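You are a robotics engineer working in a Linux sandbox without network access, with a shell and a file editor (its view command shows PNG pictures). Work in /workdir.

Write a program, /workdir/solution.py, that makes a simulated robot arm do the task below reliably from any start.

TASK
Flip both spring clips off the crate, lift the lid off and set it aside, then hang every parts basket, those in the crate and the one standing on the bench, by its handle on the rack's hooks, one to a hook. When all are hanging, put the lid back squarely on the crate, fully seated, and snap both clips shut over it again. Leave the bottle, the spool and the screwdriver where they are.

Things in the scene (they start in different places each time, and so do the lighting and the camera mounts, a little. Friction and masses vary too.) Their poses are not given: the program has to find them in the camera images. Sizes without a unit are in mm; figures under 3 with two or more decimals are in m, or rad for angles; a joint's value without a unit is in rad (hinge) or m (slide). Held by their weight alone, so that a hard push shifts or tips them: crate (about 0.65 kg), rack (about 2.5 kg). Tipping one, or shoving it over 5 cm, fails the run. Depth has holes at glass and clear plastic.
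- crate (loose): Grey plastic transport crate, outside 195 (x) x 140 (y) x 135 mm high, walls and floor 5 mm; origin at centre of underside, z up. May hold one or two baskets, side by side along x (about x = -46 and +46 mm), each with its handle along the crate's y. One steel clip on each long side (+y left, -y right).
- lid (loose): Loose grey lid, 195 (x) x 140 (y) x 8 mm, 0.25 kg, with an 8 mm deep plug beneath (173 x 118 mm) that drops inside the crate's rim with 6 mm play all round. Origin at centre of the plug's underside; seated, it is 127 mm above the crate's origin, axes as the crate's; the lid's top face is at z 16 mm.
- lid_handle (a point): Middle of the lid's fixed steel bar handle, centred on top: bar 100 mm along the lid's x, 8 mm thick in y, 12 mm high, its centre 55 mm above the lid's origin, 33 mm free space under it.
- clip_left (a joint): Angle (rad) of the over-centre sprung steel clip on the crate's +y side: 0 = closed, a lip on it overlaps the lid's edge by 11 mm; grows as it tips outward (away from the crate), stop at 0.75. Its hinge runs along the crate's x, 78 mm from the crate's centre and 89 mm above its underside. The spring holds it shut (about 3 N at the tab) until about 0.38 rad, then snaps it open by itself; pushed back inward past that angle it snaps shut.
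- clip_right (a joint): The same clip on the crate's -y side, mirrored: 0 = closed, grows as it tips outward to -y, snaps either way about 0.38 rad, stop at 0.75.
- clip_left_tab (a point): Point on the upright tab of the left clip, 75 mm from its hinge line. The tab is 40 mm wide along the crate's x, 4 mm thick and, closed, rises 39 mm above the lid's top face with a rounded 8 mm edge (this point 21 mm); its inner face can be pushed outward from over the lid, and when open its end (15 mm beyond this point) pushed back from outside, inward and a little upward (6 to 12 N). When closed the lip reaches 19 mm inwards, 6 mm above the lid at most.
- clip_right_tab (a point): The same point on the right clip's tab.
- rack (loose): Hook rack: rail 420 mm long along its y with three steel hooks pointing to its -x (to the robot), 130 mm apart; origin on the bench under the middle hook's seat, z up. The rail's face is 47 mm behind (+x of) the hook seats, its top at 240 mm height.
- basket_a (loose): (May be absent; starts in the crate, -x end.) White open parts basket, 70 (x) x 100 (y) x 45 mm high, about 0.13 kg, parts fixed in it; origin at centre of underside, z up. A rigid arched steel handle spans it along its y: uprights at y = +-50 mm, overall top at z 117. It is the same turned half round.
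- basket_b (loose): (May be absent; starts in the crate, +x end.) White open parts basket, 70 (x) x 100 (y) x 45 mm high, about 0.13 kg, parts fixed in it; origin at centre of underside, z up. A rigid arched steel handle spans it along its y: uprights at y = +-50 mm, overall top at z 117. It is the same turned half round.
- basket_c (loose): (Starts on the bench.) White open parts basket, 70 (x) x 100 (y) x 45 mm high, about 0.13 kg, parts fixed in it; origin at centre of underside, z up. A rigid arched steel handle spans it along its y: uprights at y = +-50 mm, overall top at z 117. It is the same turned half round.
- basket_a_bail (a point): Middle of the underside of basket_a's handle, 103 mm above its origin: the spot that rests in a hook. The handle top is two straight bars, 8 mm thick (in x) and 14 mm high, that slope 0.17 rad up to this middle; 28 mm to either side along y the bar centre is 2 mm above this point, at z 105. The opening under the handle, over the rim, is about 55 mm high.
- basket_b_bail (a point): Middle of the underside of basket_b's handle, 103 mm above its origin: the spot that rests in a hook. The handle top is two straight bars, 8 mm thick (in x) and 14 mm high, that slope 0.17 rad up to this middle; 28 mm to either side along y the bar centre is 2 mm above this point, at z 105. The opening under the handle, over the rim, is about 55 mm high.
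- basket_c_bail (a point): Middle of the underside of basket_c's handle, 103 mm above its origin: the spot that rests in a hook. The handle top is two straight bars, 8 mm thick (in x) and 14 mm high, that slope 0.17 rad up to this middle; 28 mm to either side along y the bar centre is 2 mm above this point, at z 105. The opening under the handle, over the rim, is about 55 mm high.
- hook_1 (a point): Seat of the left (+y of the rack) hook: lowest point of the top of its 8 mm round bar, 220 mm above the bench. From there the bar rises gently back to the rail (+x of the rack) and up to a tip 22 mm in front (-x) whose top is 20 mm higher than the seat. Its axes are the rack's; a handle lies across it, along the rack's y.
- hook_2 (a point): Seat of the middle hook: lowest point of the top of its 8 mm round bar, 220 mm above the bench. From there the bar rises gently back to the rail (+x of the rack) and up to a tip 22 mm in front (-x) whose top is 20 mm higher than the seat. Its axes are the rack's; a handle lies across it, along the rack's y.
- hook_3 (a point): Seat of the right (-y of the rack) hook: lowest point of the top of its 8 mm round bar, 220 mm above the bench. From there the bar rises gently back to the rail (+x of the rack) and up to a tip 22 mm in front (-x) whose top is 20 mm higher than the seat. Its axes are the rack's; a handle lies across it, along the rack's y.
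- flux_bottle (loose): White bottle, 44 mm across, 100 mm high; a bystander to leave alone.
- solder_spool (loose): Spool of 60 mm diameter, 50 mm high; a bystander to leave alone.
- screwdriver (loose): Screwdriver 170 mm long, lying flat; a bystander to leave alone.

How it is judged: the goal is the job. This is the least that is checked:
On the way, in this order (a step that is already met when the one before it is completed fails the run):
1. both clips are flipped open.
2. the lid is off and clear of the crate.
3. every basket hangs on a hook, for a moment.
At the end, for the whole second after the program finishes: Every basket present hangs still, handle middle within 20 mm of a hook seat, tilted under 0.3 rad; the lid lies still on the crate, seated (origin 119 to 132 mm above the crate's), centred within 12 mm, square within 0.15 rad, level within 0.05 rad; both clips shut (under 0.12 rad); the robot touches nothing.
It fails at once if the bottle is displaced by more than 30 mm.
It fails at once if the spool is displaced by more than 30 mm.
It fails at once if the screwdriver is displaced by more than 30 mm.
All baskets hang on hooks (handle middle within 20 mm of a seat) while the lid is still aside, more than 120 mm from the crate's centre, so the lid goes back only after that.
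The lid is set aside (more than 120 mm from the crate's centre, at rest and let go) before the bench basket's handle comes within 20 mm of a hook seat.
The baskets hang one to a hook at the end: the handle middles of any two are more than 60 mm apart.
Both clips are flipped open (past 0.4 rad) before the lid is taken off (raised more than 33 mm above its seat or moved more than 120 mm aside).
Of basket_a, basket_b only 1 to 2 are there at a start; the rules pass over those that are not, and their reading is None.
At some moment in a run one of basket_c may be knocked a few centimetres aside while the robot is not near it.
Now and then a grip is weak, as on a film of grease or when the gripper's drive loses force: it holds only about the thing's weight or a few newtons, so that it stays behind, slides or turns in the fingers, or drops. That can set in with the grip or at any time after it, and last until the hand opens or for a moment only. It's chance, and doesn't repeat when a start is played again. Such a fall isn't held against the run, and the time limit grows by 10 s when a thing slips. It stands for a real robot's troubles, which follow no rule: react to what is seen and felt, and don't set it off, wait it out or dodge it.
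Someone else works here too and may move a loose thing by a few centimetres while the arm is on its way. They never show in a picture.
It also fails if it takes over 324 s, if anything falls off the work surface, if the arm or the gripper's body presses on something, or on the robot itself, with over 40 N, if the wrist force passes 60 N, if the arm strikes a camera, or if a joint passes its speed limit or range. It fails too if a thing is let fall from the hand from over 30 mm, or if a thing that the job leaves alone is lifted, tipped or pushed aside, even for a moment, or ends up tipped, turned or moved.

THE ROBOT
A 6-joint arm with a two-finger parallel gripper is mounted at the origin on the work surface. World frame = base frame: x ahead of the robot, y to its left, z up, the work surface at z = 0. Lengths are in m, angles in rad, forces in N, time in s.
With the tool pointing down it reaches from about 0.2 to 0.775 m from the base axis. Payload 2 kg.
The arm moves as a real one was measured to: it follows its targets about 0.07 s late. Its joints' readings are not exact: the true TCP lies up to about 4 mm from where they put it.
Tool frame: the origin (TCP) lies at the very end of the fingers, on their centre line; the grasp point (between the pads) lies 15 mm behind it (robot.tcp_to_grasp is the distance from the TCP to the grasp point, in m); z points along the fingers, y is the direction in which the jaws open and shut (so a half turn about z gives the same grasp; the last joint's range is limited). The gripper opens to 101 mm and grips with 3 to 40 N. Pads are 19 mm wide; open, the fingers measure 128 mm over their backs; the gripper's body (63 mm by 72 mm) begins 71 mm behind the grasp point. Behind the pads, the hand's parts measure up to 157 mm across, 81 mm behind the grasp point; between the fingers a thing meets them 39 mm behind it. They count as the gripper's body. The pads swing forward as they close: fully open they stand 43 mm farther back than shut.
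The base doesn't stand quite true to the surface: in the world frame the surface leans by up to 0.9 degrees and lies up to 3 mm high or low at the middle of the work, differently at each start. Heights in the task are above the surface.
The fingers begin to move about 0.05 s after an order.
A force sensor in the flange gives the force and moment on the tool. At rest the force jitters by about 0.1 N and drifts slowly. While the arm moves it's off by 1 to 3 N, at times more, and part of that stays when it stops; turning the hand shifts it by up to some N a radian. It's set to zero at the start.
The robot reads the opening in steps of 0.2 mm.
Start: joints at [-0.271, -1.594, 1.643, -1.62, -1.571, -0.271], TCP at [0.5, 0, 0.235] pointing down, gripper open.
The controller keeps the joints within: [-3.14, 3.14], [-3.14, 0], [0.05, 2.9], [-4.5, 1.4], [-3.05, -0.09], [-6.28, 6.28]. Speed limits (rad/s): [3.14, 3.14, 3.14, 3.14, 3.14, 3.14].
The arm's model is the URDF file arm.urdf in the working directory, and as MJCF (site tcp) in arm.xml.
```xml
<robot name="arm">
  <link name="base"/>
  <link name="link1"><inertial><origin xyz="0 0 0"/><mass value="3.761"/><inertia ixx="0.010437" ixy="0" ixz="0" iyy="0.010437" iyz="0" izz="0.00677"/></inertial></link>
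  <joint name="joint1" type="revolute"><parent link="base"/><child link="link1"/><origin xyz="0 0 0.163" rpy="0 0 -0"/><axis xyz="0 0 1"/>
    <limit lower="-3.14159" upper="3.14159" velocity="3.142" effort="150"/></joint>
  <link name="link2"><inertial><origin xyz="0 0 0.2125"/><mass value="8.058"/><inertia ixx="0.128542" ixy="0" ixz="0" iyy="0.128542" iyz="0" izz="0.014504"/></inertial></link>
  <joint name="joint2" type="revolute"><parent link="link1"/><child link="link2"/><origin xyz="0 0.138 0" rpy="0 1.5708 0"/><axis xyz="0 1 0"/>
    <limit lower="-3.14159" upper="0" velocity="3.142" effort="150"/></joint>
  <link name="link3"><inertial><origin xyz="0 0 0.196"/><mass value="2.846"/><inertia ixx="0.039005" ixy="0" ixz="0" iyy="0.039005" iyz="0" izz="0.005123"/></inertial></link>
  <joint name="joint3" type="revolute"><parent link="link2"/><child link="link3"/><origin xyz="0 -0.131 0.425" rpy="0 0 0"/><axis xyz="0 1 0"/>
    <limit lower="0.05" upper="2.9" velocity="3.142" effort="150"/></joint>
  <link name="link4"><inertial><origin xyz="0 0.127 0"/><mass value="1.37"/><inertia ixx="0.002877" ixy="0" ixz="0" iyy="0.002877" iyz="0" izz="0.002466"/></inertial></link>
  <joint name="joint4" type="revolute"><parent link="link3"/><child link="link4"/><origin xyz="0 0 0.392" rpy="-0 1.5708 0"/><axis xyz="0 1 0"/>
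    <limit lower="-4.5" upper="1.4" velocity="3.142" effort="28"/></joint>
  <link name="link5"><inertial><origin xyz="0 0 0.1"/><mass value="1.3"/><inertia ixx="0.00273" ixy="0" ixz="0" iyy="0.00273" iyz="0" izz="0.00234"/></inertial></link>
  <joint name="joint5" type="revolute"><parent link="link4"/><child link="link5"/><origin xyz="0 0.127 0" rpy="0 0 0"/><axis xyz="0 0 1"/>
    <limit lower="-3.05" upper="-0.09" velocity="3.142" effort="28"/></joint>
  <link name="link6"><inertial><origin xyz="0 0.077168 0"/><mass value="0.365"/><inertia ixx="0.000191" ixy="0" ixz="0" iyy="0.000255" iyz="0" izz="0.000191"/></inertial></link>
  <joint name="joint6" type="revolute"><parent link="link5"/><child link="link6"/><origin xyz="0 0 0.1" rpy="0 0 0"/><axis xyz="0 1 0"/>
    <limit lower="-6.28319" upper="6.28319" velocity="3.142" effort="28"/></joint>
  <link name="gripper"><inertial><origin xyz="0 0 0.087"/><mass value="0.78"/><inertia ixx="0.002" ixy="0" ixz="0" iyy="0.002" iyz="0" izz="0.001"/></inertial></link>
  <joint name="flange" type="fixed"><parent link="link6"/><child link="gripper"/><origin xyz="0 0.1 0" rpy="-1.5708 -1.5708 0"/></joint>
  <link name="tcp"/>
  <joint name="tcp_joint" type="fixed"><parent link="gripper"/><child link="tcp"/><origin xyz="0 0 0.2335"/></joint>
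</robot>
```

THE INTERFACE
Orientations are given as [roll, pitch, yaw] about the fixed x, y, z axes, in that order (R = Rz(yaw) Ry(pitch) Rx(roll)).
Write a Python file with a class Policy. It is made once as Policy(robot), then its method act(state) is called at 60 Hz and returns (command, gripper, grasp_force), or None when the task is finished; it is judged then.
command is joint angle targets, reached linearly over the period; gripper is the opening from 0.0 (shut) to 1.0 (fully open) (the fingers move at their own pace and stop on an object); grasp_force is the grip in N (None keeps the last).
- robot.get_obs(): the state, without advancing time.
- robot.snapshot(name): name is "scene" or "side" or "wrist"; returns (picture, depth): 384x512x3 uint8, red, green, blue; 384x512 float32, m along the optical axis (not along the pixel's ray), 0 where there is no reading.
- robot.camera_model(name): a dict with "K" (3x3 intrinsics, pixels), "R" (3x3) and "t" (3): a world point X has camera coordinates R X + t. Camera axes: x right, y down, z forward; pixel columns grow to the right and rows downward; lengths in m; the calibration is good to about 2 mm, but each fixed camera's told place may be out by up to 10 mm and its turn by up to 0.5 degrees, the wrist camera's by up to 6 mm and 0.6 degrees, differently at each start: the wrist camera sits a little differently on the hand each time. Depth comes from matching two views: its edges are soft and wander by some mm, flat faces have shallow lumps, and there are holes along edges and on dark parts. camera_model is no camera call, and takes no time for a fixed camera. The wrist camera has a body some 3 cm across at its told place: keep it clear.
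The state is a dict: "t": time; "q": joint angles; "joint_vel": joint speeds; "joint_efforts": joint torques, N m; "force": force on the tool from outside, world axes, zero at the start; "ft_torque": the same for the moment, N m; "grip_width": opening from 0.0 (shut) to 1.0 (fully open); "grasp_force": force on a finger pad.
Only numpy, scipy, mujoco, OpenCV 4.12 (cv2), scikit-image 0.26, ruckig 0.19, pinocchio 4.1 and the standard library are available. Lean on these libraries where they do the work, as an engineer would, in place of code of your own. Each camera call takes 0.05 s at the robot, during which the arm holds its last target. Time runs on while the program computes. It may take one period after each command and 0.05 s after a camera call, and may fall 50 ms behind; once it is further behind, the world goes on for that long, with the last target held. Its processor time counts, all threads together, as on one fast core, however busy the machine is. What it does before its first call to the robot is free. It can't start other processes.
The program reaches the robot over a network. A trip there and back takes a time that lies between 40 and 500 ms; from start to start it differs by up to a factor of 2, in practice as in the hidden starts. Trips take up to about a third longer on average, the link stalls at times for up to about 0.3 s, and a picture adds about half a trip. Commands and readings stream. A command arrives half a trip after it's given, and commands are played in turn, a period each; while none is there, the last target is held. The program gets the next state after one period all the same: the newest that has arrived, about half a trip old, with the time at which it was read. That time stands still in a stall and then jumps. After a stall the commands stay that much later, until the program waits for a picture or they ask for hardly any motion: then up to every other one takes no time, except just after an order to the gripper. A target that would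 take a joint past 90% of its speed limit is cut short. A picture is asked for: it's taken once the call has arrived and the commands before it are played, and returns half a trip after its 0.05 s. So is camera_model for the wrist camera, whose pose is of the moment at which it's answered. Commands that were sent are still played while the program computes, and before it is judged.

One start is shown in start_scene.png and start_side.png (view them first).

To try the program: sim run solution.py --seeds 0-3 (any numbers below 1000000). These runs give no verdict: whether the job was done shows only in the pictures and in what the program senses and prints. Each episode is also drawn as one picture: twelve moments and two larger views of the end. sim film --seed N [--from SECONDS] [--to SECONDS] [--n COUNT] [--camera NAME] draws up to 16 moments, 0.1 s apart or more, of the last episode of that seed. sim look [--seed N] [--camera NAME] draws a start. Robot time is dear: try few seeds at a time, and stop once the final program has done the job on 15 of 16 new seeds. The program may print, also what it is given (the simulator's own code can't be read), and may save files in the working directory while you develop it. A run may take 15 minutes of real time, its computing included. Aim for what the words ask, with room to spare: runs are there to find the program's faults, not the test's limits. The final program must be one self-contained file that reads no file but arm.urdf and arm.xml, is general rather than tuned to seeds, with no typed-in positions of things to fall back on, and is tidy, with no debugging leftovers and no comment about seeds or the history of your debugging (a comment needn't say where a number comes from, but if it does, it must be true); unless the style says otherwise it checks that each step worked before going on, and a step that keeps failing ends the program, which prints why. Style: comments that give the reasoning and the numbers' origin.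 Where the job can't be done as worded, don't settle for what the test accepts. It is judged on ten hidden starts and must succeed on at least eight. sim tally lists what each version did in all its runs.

View /workdir/start_scene.png

View /workdir/start_side.png

```bash
cd /workdir; ls -la; cat arm.xml; sim --help; nproc; python -V; sim tally
```

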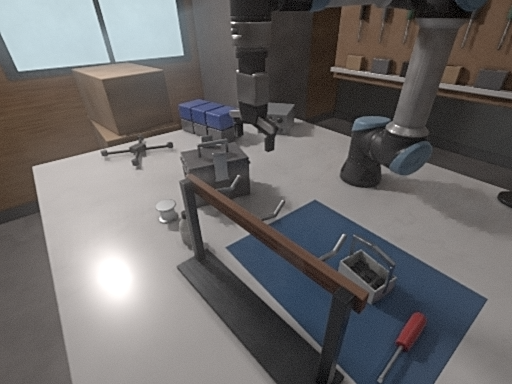

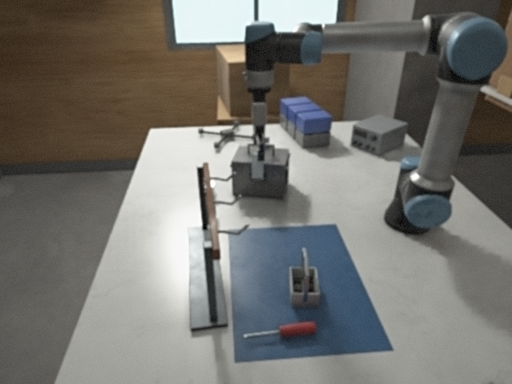

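```text
total 552
drwxr-xr-x  3 agent agent   4096 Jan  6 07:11 .
drwxr-xr-x 23 root  root    4096 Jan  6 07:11 ..
-rw-r--r--  1 agent agent   2854 Jan  1  1970 arm.urdf
-rw-r--r--  1 agent agent   1909 Jan  1  1970 arm.xml
drwxr-xr-x  2 agent agent   4096 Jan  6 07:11 pics
-rw-r--r--  1 agent agent 286695 Jan  1  1970 start_scene.png
-rw-r--r--  1 agent agent 254604 Jan  1  1970 start_side.png
<mujoco model="arm">
  <compiler angle="radian" eulerseq="XYZ"/>
  <worldbody>
    <body name="link1" pos="0 0 0.163" euler="0 0 -0">
      <joint name="joint1" axis="0 0 1" range="-3.14159 3.14159" armature="2.91"/>
      <inertial pos="0 0 0" mass="3.761" fullinertia="0.010437 0.010437 0.00677 0 0 0"/>
      <body name="link2" pos="0 0.138 0" euler="0 1.5708 0">
        <joint name="joint2" axis="0 1 0" range="-3.14159 0" armature="2.91"/>
        <inertial pos="0 0 0.2125" mass="8.058" fullinertia="0.128542 0.128542 0.014504 0 0 0"/>
        <body name="link3" pos="0 -0.131 0.425" euler="0 0 0">
          <joint name="joint3" axis="0 1 0" range="0.05 2.9" armature="2.58"/>
          <inertial pos="0 0 0.196" mass="2.846" fullinertia="0.039005 0.039005 0.005123 0 0 0"/>
          <body name="link4" pos="0 0 0.392" euler="-0 1.5708 0">
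            <joint name="joint4" axis="0 1 0" range="-4.5 1.4" armature="0.302"/>
            <inertial pos="0 0.127 0" mass="1.37" fullinertia="0.002877 0.002877 0.002466 0 0 0"/>
            <body name="link5" pos="0 0.127 0" euler="0 0 0">
              <joint name="joint5" axis="0 0 1" range="-3.05 -0.09" armature="0.297"/>
              <inertial pos="0 0 0.1" mass="1.3" fullinertia="0.00273 0.00273 0.00234 0 0 0"/>
              <body name="link6" pos="0 0 0.1" euler="0 0 0">
                <joint name="joint6" axis="0 1 0" range="-6.28319 6.28319" armature="0.292"/>
                <inertial pos="0 0.077168 0" mass="0.365" fullinertia="0.000191 0.000255 0.000191 0 0 0"/>
                <body name="gripper" pos="0 0.1 0" euler="-1.5708 -1.5708 0">
                  <inertial pos="0 0 0.087" mass="0.78" diaginertia="0.002 0.002 0.001"/>
                  <site name="tcp" pos="0 0 0.2335"/>
                </body>
              </body>
            </body>
          </body>
        </body>
      </body>
    </body>
  </worldbody>
</mujoco>usage: sim [-h] {run,look,film,tally} ...

positional arguments:
  {run,look,film,tally}

options:
  -h, --help            show this help message and exit
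4
Python 3.13.15
no runs yet
```

```bash
cd /workdir; sim run --help; sim look --help; sim film --help; ls pics; for s in 1 2 3 4 5 6; do sim look --seed $s; done; ls pics; python -c "import matplotlib; print(matplotlib.__version__)"; pip list 2>/dev/null
```

```text
usage: sim run [-h] [--seeds SEEDS] [--film] program

positional arguments:
  program

options:
  -h, --help     show this help message and exit
  --seeds SEEDS
  --film
usage: sim look [-h] [--seed SEED] [--camera CAMERA]

options:
  -h, --help       show this help message and exit
  --seed SEED
  --camera CAMERA
usage: sim film [-h] [--seed SEED] [--from START] [--to STOP] [--n N]
                [--camera CAMERA]

options:
  -h, --help       show this help message and exit
  --seed SEED
  --from START
  --to STOP
  --n N
  --camera CAMERA
picture: /workdir/pics/look_1.png
picture: /workdir/pics/look_2.png
picture: /workdir/pics/look_3.png
picture: /workdir/pics/look_4.png
picture: /workdir/pics/look_5.png
picture: /workdir/pics/look_6.png
look_1.png
look_2.png
look_3.png
look_4.png
look_5.png
look_6.png
Traceback (most recent call last):
  File "<string>", line 1, in <module>
    import matplotlib; print(matplotlib.__version__)
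    ^^^^^^^^^^^^^^^^^
ModuleNotFoundError: No module named 'matplotlib'
```

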